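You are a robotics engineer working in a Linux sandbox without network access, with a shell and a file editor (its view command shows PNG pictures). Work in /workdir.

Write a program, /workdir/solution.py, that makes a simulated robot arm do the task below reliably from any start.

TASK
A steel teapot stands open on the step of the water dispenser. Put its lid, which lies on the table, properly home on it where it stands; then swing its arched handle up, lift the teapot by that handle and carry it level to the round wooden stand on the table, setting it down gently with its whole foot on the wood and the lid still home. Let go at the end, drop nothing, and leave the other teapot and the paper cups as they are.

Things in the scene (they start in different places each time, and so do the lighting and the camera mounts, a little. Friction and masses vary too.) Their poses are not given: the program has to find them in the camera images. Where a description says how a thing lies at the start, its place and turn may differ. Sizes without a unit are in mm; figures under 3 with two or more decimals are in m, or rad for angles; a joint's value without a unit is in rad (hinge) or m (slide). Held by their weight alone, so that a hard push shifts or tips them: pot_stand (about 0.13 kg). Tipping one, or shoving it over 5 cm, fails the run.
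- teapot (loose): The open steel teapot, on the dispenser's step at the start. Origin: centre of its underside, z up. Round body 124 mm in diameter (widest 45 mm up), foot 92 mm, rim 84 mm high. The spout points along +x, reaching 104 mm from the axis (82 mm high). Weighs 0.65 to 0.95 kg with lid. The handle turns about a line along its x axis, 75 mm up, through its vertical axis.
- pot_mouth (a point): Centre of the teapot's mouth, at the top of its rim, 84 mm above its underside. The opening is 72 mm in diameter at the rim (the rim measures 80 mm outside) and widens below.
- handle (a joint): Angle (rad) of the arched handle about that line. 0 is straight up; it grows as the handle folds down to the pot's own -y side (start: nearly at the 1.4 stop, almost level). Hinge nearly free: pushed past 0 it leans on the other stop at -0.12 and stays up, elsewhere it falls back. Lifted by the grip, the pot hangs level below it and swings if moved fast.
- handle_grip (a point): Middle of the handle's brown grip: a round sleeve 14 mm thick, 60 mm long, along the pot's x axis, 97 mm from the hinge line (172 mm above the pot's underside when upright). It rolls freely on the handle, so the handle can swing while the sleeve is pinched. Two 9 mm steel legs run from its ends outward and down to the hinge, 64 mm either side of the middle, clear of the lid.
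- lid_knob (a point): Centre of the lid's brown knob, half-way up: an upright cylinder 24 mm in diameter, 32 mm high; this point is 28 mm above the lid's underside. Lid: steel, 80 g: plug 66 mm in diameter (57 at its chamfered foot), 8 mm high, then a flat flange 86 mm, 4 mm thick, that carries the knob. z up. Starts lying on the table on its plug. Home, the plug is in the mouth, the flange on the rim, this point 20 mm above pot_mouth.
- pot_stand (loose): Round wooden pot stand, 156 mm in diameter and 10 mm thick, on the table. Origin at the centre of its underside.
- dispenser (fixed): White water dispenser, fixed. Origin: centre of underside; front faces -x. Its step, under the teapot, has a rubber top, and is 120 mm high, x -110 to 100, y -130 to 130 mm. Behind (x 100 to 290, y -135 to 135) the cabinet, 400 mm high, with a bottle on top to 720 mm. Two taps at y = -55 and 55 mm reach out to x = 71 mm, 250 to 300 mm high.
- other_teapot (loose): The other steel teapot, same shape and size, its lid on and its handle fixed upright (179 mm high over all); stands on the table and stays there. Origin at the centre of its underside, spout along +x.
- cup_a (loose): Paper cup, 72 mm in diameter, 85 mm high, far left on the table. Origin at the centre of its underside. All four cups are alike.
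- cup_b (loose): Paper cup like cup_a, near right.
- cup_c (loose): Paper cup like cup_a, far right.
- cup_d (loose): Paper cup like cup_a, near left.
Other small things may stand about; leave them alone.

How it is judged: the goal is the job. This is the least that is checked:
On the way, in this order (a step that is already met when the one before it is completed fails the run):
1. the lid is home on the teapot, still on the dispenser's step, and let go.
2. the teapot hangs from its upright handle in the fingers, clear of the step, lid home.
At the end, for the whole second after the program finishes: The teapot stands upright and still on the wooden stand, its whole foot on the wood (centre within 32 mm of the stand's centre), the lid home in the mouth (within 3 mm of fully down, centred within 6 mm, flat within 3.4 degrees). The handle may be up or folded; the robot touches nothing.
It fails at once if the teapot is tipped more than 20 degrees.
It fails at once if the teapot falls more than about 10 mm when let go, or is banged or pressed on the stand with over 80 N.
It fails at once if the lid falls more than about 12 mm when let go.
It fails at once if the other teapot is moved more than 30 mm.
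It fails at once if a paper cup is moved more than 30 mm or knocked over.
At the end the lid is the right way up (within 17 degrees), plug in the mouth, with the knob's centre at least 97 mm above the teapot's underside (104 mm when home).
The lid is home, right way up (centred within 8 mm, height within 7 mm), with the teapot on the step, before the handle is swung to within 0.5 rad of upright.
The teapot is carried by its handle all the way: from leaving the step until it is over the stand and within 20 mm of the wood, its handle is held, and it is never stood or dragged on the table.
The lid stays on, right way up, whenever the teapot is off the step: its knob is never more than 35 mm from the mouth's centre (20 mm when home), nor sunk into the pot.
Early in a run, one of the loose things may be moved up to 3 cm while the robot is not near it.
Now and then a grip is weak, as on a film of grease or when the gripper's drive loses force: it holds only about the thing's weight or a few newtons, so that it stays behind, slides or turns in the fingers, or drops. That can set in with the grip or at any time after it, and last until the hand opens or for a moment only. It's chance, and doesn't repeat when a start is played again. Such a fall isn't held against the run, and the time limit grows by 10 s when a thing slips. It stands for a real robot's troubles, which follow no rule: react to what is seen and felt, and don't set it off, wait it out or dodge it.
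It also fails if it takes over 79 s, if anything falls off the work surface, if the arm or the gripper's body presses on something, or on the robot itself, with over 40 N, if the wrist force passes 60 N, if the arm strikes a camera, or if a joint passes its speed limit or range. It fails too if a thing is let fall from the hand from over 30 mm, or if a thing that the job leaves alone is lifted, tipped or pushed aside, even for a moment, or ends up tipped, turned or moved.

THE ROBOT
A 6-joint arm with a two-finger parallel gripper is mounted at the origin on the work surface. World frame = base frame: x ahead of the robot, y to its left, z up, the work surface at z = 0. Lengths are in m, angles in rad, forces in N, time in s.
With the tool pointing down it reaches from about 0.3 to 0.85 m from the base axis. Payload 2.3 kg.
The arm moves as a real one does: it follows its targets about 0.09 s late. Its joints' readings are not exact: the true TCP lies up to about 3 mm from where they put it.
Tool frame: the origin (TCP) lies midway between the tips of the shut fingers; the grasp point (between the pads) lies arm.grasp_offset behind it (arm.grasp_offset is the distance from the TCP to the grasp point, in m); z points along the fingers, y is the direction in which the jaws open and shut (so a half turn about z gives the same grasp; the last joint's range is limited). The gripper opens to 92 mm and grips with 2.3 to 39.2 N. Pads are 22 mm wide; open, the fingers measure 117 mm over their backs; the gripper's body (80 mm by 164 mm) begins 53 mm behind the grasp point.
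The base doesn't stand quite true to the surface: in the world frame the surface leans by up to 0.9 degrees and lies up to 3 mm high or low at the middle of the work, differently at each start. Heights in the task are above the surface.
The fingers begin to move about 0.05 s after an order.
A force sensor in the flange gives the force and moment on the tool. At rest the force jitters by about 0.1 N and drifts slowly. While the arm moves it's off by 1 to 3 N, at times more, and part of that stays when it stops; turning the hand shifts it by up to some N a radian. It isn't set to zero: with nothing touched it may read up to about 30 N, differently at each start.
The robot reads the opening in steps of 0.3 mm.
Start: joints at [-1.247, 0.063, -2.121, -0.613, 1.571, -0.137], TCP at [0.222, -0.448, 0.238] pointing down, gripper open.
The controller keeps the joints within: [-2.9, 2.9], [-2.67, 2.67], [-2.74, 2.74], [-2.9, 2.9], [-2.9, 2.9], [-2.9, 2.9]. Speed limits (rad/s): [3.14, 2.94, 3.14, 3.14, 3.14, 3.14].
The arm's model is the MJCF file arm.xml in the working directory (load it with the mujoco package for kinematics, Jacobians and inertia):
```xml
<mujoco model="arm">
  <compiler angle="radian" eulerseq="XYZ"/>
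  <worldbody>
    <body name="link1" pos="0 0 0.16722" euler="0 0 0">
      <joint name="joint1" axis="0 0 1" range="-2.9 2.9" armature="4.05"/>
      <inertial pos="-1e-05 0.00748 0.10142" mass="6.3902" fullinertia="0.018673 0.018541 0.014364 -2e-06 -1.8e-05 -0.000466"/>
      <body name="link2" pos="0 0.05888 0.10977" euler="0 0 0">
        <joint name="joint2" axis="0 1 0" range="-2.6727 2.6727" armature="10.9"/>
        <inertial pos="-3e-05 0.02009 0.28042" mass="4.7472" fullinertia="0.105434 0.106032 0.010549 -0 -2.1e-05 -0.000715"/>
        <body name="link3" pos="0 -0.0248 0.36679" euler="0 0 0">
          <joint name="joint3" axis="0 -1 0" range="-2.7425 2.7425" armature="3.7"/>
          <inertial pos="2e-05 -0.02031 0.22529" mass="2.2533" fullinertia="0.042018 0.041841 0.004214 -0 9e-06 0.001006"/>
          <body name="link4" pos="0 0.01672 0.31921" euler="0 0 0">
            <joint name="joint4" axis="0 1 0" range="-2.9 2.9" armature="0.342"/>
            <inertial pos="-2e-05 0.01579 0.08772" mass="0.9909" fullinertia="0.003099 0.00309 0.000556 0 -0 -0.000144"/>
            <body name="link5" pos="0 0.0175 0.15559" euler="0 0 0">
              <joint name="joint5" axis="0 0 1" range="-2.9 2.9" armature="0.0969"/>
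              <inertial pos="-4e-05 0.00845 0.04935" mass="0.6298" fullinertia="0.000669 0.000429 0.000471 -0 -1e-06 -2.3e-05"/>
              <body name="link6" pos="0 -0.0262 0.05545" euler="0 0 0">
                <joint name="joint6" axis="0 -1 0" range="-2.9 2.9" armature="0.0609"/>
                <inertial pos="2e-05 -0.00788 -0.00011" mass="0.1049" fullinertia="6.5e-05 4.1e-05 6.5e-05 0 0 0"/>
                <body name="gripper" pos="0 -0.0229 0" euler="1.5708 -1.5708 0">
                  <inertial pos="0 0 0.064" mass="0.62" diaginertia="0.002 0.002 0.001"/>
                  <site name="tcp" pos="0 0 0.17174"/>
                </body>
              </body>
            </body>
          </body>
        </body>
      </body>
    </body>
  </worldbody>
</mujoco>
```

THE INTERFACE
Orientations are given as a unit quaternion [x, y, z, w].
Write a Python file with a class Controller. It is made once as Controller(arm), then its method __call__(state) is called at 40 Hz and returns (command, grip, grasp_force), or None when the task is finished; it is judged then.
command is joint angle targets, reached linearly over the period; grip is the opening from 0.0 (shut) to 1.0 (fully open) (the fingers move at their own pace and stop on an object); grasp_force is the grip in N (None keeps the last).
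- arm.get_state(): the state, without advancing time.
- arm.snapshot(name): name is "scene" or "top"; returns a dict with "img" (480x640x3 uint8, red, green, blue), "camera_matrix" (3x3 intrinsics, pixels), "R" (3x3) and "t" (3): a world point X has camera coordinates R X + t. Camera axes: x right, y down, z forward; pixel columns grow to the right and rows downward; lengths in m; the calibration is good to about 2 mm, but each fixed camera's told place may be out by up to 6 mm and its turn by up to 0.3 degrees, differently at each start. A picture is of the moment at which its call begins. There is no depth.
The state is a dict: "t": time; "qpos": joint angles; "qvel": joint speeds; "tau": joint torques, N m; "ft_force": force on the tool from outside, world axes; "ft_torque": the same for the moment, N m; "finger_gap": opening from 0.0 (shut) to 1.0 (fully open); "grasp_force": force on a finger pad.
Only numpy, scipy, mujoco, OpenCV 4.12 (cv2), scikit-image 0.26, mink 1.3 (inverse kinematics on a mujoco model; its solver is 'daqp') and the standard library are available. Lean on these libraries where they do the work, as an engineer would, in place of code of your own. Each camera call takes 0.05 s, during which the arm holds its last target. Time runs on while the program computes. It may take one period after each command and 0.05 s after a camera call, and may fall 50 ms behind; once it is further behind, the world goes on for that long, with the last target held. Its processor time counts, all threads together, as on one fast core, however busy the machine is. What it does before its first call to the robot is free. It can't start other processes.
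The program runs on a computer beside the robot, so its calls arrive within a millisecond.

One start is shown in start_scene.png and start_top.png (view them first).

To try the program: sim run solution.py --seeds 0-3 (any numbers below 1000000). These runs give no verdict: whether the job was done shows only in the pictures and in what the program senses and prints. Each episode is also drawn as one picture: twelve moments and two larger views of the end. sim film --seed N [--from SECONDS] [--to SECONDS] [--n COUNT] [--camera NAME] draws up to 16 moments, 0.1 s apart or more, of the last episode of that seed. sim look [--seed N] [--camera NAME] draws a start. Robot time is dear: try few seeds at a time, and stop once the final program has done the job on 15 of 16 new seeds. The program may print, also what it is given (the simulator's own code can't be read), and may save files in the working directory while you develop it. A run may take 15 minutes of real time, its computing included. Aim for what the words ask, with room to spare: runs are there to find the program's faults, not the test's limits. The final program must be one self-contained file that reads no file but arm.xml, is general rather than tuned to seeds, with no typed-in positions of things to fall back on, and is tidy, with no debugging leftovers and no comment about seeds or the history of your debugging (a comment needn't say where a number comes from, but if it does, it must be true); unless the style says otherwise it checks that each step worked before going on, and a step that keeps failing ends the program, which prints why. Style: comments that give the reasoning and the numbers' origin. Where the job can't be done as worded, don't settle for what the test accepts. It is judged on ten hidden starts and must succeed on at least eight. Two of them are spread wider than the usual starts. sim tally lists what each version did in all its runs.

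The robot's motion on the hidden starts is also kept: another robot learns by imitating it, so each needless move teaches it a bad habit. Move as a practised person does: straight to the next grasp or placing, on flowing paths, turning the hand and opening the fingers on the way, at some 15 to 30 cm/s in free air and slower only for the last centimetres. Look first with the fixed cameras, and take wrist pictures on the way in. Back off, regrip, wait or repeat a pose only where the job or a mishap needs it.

View /workdir/start_scene.png

View /workdir/start_top.png

```bash
cd /workdir; ls -la; sim --help; sim run --help; sim look --help; sim film --help; nproc; python -V; cat arm.xml | head -5
```

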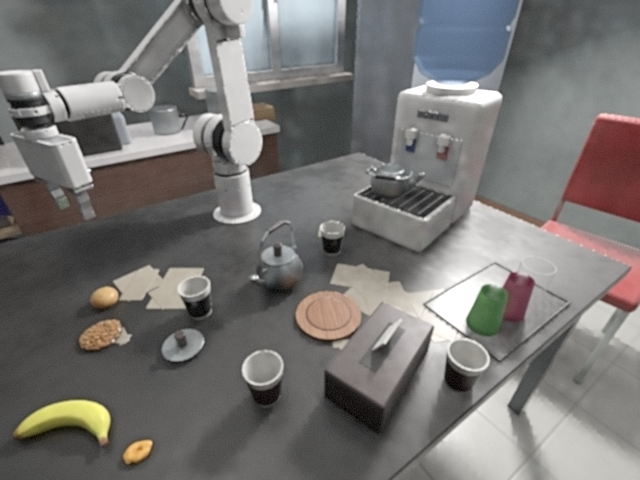

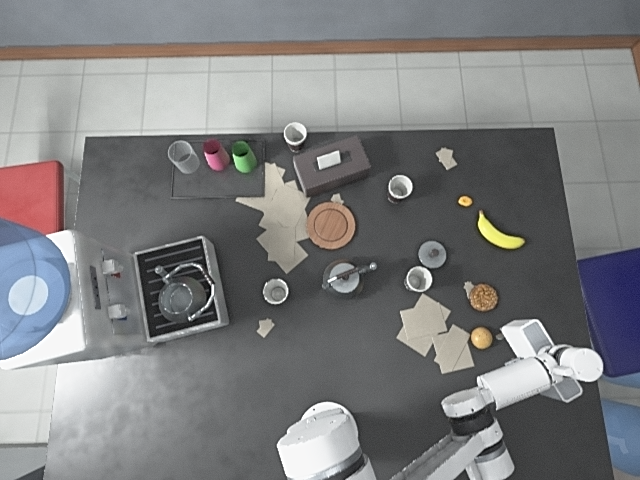

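```text
total 844
drwxr-xr-x  3 agent agent   4096 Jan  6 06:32 .
drwxr-xr-x 23 root  root    4096 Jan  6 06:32 ..
-rw-r--r--  1 agent agent   2093 Jan  1  1970 arm.xml
drwxr-xr-x  2 agent agent   4096 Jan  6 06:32 pics
-rw-r--r--  1 agent agent 419872 Jan  1  1970 start_scene.png
-rw-r--r--  1 agent agent 425192 Jan  1  1970 start_top.png
usage: sim [-h] {run,look,film,tally} ...

positional arguments:
  {run,look,film,tally}

options:
  -h, --help            show this help message and exit
usage: sim run [-h] [--seeds SEEDS] [--film] program

positional arguments:
  program

options:
  -h, --help     show this help message and exit
  --seeds SEEDS
  --film
usage: sim look [-h] [--seed SEED] [--camera CAMERA]

options:
  -h, --help       show this help message and exit
  --seed SEED
  --camera CAMERA
usage: sim film [-h] [--seed SEED] [--from START] [--to STOP] [--n N]
                [--camera CAMERA]

options:
  -h, --help       show this help message and exit
  --seed SEED
  --from START
  --to STOP
  --n N
  --camera CAMERA
4
Python 3.13.15
<mujoco model="arm">
  <compiler angle="radian" eulerseq="XYZ"/>
  <worldbody>
    <body name="link1" pos="0 0 0.16722" euler="0 0 0">
      <joint name="joint1" axis="0 0 1" range="-2.9 2.9" armature="4.05"/>
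```

```bash
cd /workdir; for s in 0 1 2; do sim look --seed $s; done; sim look --seed 0 --camera top; sim look --seed 0 --camera foo; ls -la pics; sim tally
```

```text
picture: /workdir/pics/look_1.png
picture: /workdir/pics/look_2.png
picture: /workdir/pics/look_3.png
picture: /workdir/pics/look_4.png
total 1648
drwxr-xr-x 2 agent agent   4096 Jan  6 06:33 .
drwxr-xr-x 3 agent agent   4096 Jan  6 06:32 ..
-rw-r--r-- 1 agent agent 409792 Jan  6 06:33 look_1.png
-rw-r--r-- 1 agent agent 419492 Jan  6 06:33 look_2.png
-rw-r--r-- 1 agent agent 419143 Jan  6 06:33 look_3.png
-rw-r--r-- 1 agent agent 418329 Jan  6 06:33 look_4.png
no runs yet
refused: cameras: scene, top
```

```bash
cd /workdir; mkdir -p data dev; cat > dev/capture.py <<'E'
import numpy as np, pickle, time, os
class Controller:
    def __init__(s, arm):
        s.arm=arm
        d={'state':arm.get_state(),'go':arm.grasp_offset}
        for n in ('scene','top'):
            d[n]=[arm.snapshot(n) for _ in range(3)]
        k=len(os.listdir('/workdir/data'))
        fn='/workdir/data/cap_%d.pkl'%time.time_ns()
        pickle.dump(d,open(fn,'wb'))
        print(fn,d['go'],d['state'],[a for a in dir(arm) if a[0]!='_'])
        for n in ('scene','top'):
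            x=d[n][0]; print(x['camera_matrix'],x['R'],-x['R'].T@x['t'])
    def __call__(s,st): return None
E
time sim run dev/capture.py --seeds 0-1; ls data pics
```

```text
seed 0: ran (1.6 s)
  peaks (forces smoothed over 0.04 s; joint_speed as a share of its limit): {'wrist_N': 0.01, 'joint_speed': 0.0}
  printed:
    /workdir/data/cap_1799217226124840375.pkl 0.0115 {'t': 0.0, 'qpos': array([-1.24701267,  0.06341119, -2.12151024, -0.61255575,  1.57080244,
           -0.13704158]), 'qvel': array([ 0.00070368, -0.00035421, -0.00172009, -0.00079928, -0.00096836,
           -0.00011917]), 'tau': array([-6.56277824e-02, -1.79973829e+01,  1.37506001e+01, -3.72472628e+00,
           -9.78923367e-03,  9.11094694e-03]), 'ft_force': array([  8.94063529,  17.24669589, -28.89222038]), 'ft_torque': array([ 0.53817999, -0.03460091,  0.14679265]), 'grasp_force': 0.0, 'finger_gap': 1.000217817468961} ['MotionError', 'get_state', 'grasp_offset', 'snapshot']
    [[335.30744611   0.         314.2585931 ]
     [  0.         335.30744611 242.26107989]
     [  0.           0.           1.        ]] [[ 0.57659517  0.81697151  0.009776  ]
     [ 0.47827699 -0.32780499 -0.81473616]
     [-0.6624116   0.47444857 -0.57974945]] [ 1.07740977 -0.38782598  0.62092279]
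    [[404.33644961   0.         317.58698918]
     [  0.         404.33644961 237.00057047]
     [  0.           0.           1.        ]] [[-0.0239525  -0.99965675 -0.01061439]
     [-0.97356398  0.02573717 -0.22695987]
     [ 0.22715515  0.00489753 -0.97384627]] [ 0.27935276 -0.01371739  1.25759664]
seed 1: ran (1.6 s)
  peaks (forces smoothed over 0.04 s; joint_speed as a share of its limit): {'wrist_N': 0.02, 'joint_speed': 0.0}
  printed:
    /workdir/data/cap_1799217225959681460.pkl 0.0115 {'t': 0.0, 'qpos': array([-1.24700324,  0.06342715, -2.12078808, -0.61257563,  1.57080357,
           -0.13699021]), 'qvel': array([-0.00025841,  0.00021252, -0.00114169, -0.00025564,  0.00138168,
            0.00083019]), 'tau': array([  0.1958175 , -18.12522034,  15.80581476,  -3.71883772,
             0.02517224,   0.02151596]), 'ft_force': array([  2.58566724, -16.39700659,  -7.44904176]), 'ft_torque': array([ 4.69762279e-02,  1.32853849e-02, -5.82097012e-05]), 'grasp_force': 0.0, 'finger_gap': 1.000217817468961} ['MotionError', 'get_state', 'grasp_offset', 'snapshot']
    [[335.30744611   0.         314.2585931 ]
     [  0.         335.30744611 242.26107989]
     [  0.           0.           1.        ]] [[ 6.00960498e-01  7.99278717e-01  1.11955599e-04]
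     [ 4.29663661e-01 -3.22936760e-01 -8.43268040e-01]
     [-6.73970043e-01  5.06818885e-01 -5.37493256e-01]] [ 1.08723265 -0.4035662   0.57661529]
    [[404.33644961   0.         317.58698918]
     [  0.         404.33644961 237.00057047]
     [  0.           0.           1.        ]] [[-3.84330192e-02 -9.99223663e-01 -8.65876678e-03]
     [-9.74109011e-01  3.93961480e-02 -2.22619808e-01]
     [ 2.22788102e-01 -1.21368613e-04 -9.74866887e-01]] [0.27739576 0.00840551 1.2791507 ]
2 run
data:
cap_1799217225959681460.pkl
cap_1799217226124840375.pkl

pics:
look_1.png
look_2.png
look_3.png
look_4.png

real	0m5.615s
user	0m0.027s
sys	0m0.009s
```

```bash
cd /workdir; mv data/cap_1799217226124840375.pkl data/s0.pkl; mv data/cap_1799217225959681460.pkl data/s1.pkl
sed -i '/for n in (.scene.,.top.):$/{N;/x=d\[n\]/d}' dev/capture.py; sed -i 's/print(fn,.*/print(fn)/' dev/capture.py
sim run dev/capture.py --seeds 2-19 > /tmp/o.txt; awk '/^seed/{s=$2; sub(":","",s)} /cap_/{print "mv",$1,"data/s" s ".pkl"}' /tmp/o.txt | sh; ls data
cat > dev/m.py <<'E'
import pickle,cv2,numpy as np,sys
def L(i): return pickle.load(open(f'/workdir/data/s{i}.pkl','rb'))
def save(n,im): cv2.imwrite(n,np.ascontiguousarray(im[...,::-1]))
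def grid(ims,c):
    while len(ims)%c: ims.append(np.zeros_like(ims[0]))
    return np.vstack([np.hstack(ims[i:i+c]) for i in range(0,len(ims),c)])
if __name__=='__main__':
  for n in('top','scene'):
    save(f'/tmp/{n}A.png',grid([L(i)[n][0]['img'] for i in range(9)],3))
    save(f'/tmp/{n}B.png',grid([L(i)[n][0]['img'] for i in range(9,18)],3))
E
python dev/m.py
```

View /tmp/topA.png

View /tmp/sceneA.png

```text
s0.pkl
s1.pkl
s10.pkl
s11.pkl
s12.pkl
s13.pkl
s14.pkl
s15.pkl
s16.pkl
s17.pkl
s18.pkl
s19.pkl
s2.pkl
s3.pkl
s4.pkl
s5.pkl
s6.pkl
s7.pkl
s8.pkl
s9.pkl
```

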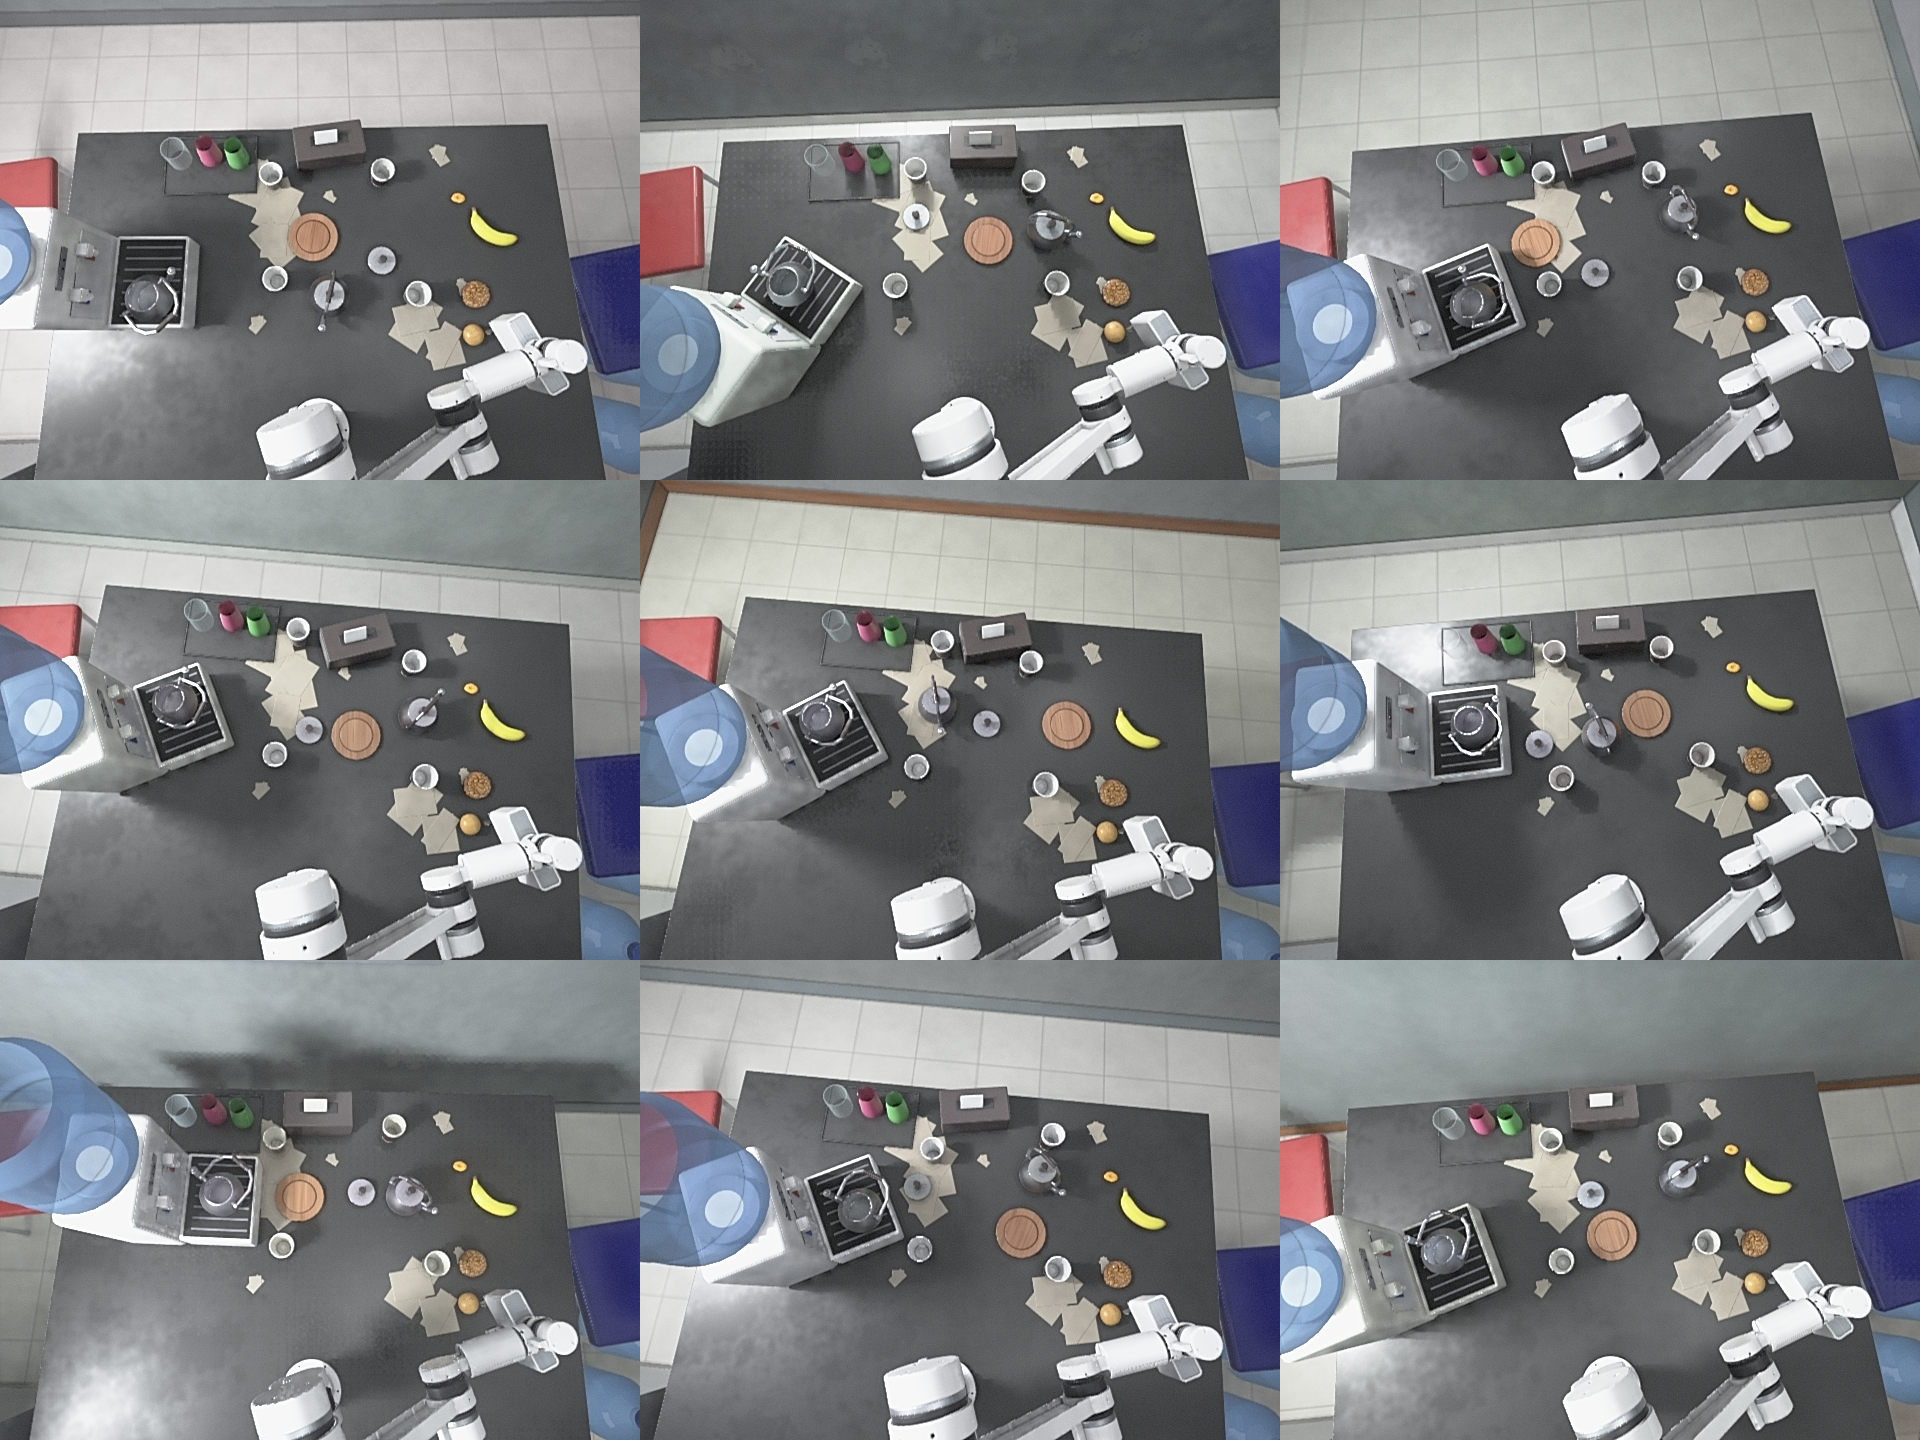

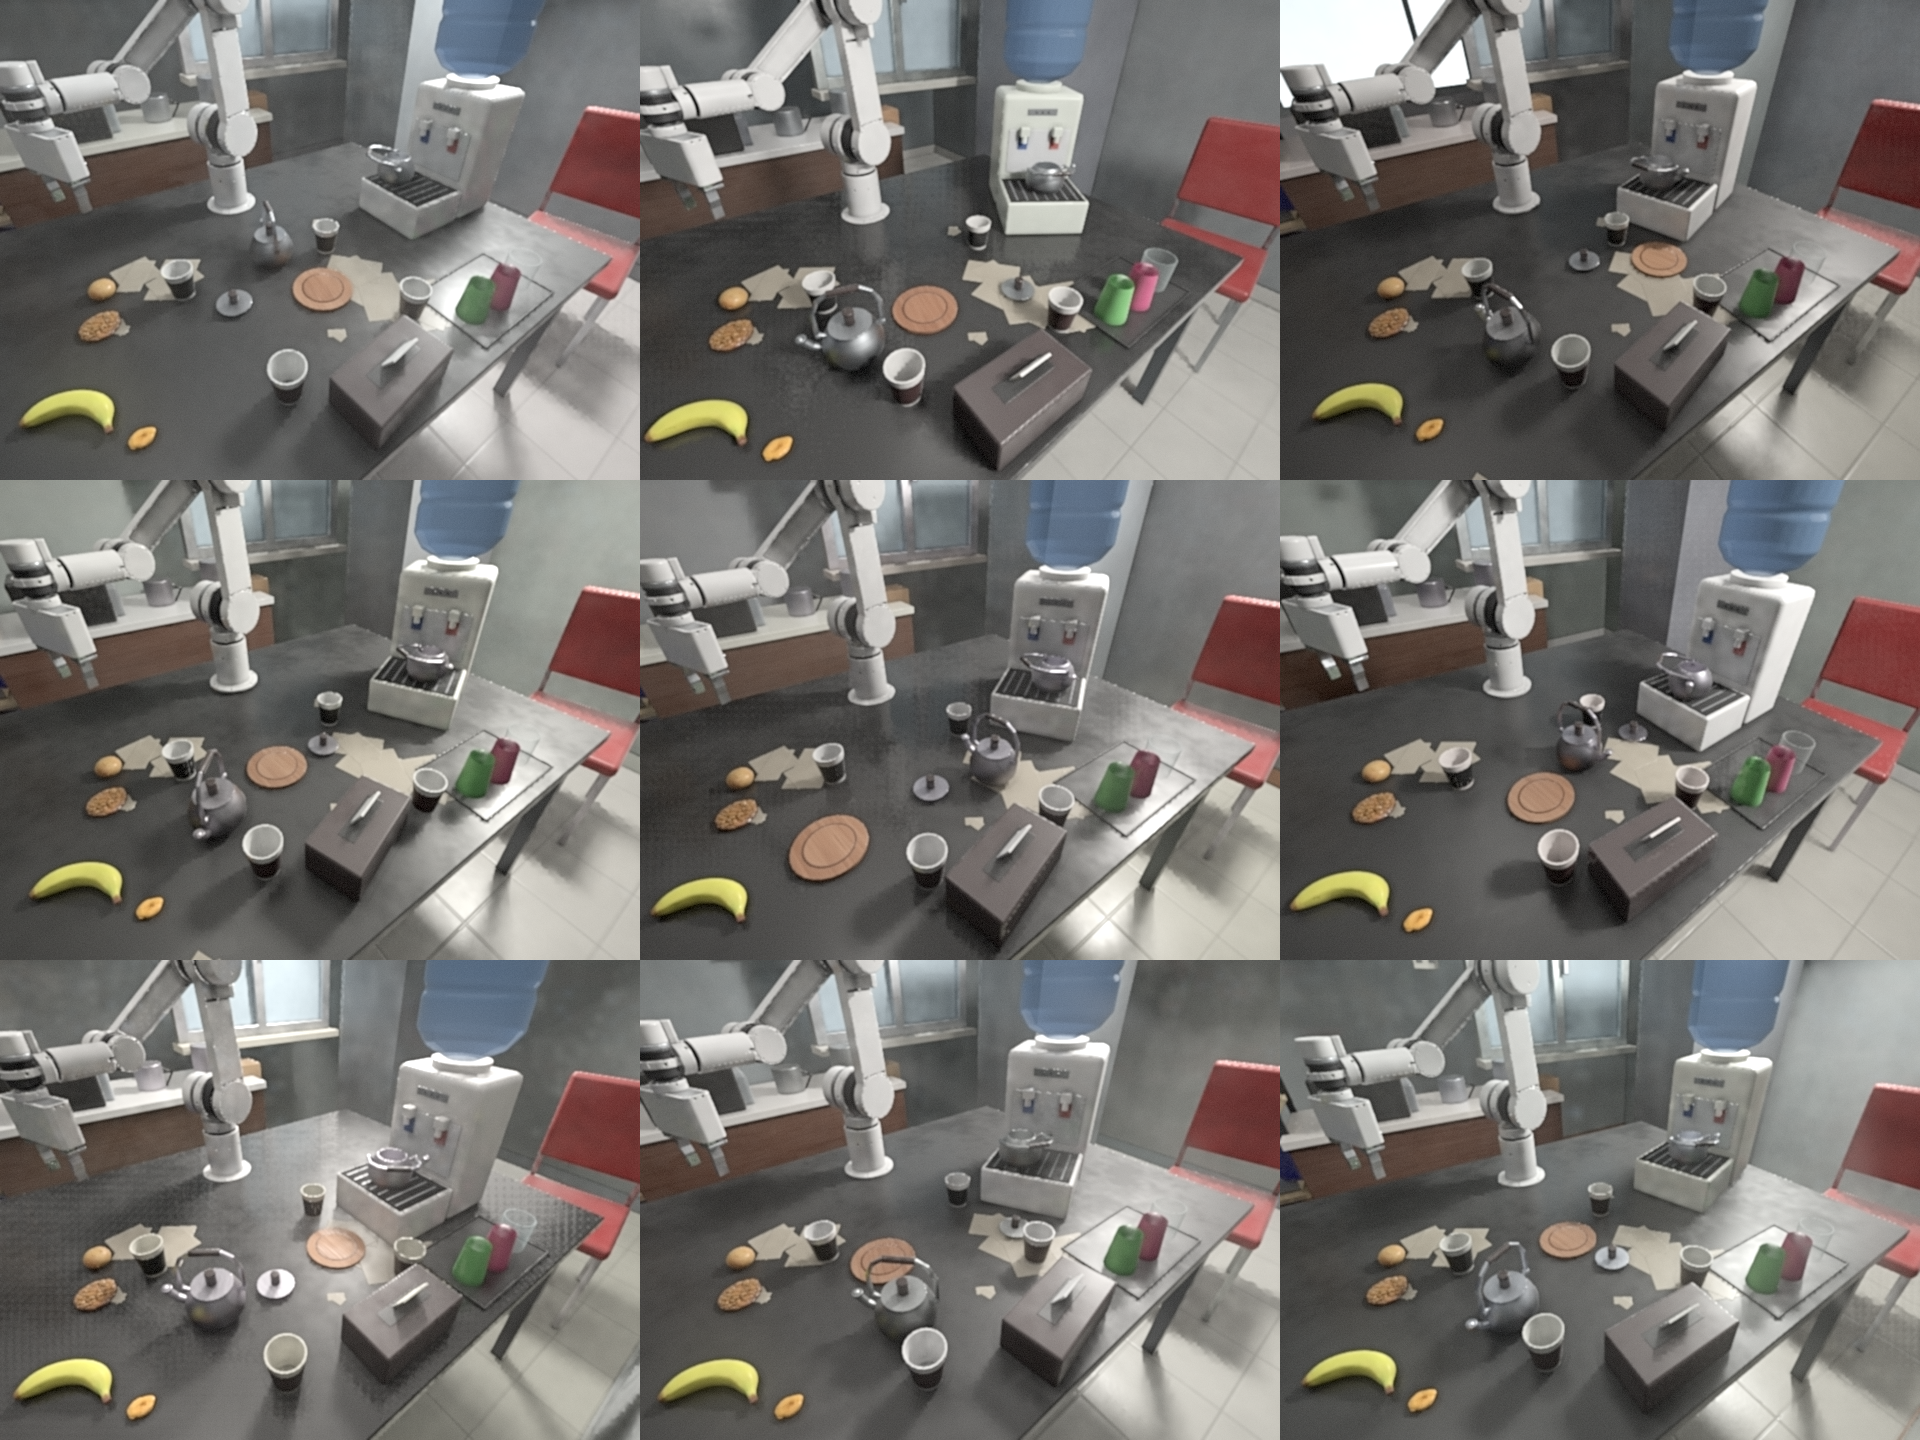

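```bash
cd /workdir; cat > dev/z.py <<'E'
from m import *
def proj(c,X):
    p=(np.asarray(X)@c['R'].T+c['t'])@c['camera_matrix'].T; return p[...,:2]/p[...,2:]
def ortho(c,z,x0,x1,y0,y1,res,img=None):
    xs=np.arange(x1,x0,-res); ys=np.arange(y1,y0,-res)
    X,Y=np.meshgrid(xs,ys,indexing='ij')
    p=proj(c,np.stack([X,Y,np.full_like(X,z)],-1)).astype('f4')
    return cv2.remap(c['img'] if img is None else img,p[...,0],p[...,1],cv2.INTER_CUBIC)
if __name__=='__main__':
  ims=[]
  for i in range(12):
    d=L(i);c=d['top'][0]
    im=np.mean([x['img'] for x in d['top']],0).astype('u1')
    ims.append(ortho(c,.204,.2,.64,.2,.64,.44/480,im)[:480,:480])
  save('/tmp/a.png',grid(ims,4))
  d=L(0);print([np.std(d[n][0]['img'].astype(float)-d[n][1]['img']) for n in('top','scene')], d['top'][0]['R']-d['top'][1]['R'])
  ims=[]
  for i in range(12):
    d=L(i);c=d['scene'][0]
    u,v=proj(c,[.42,.42,.2]).astype(int)
    ims.append(cv2.resize(c['img'][v-60:v+60,u-60:u+60],None,fx=4,fy=4,interpolation=cv2.INTER_CUBIC))
  save('/tmp/b.png',grid(ims,4))
E
cd dev; python z.py
```

View /tmp/a.png

View /tmp/b.png

```text
[np.float64(3.068783296313184), np.float64(2.697998833367222)] [[0. 0. 0.]
 [0. 0. 0.]
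 [0. 0. 0.]]
```

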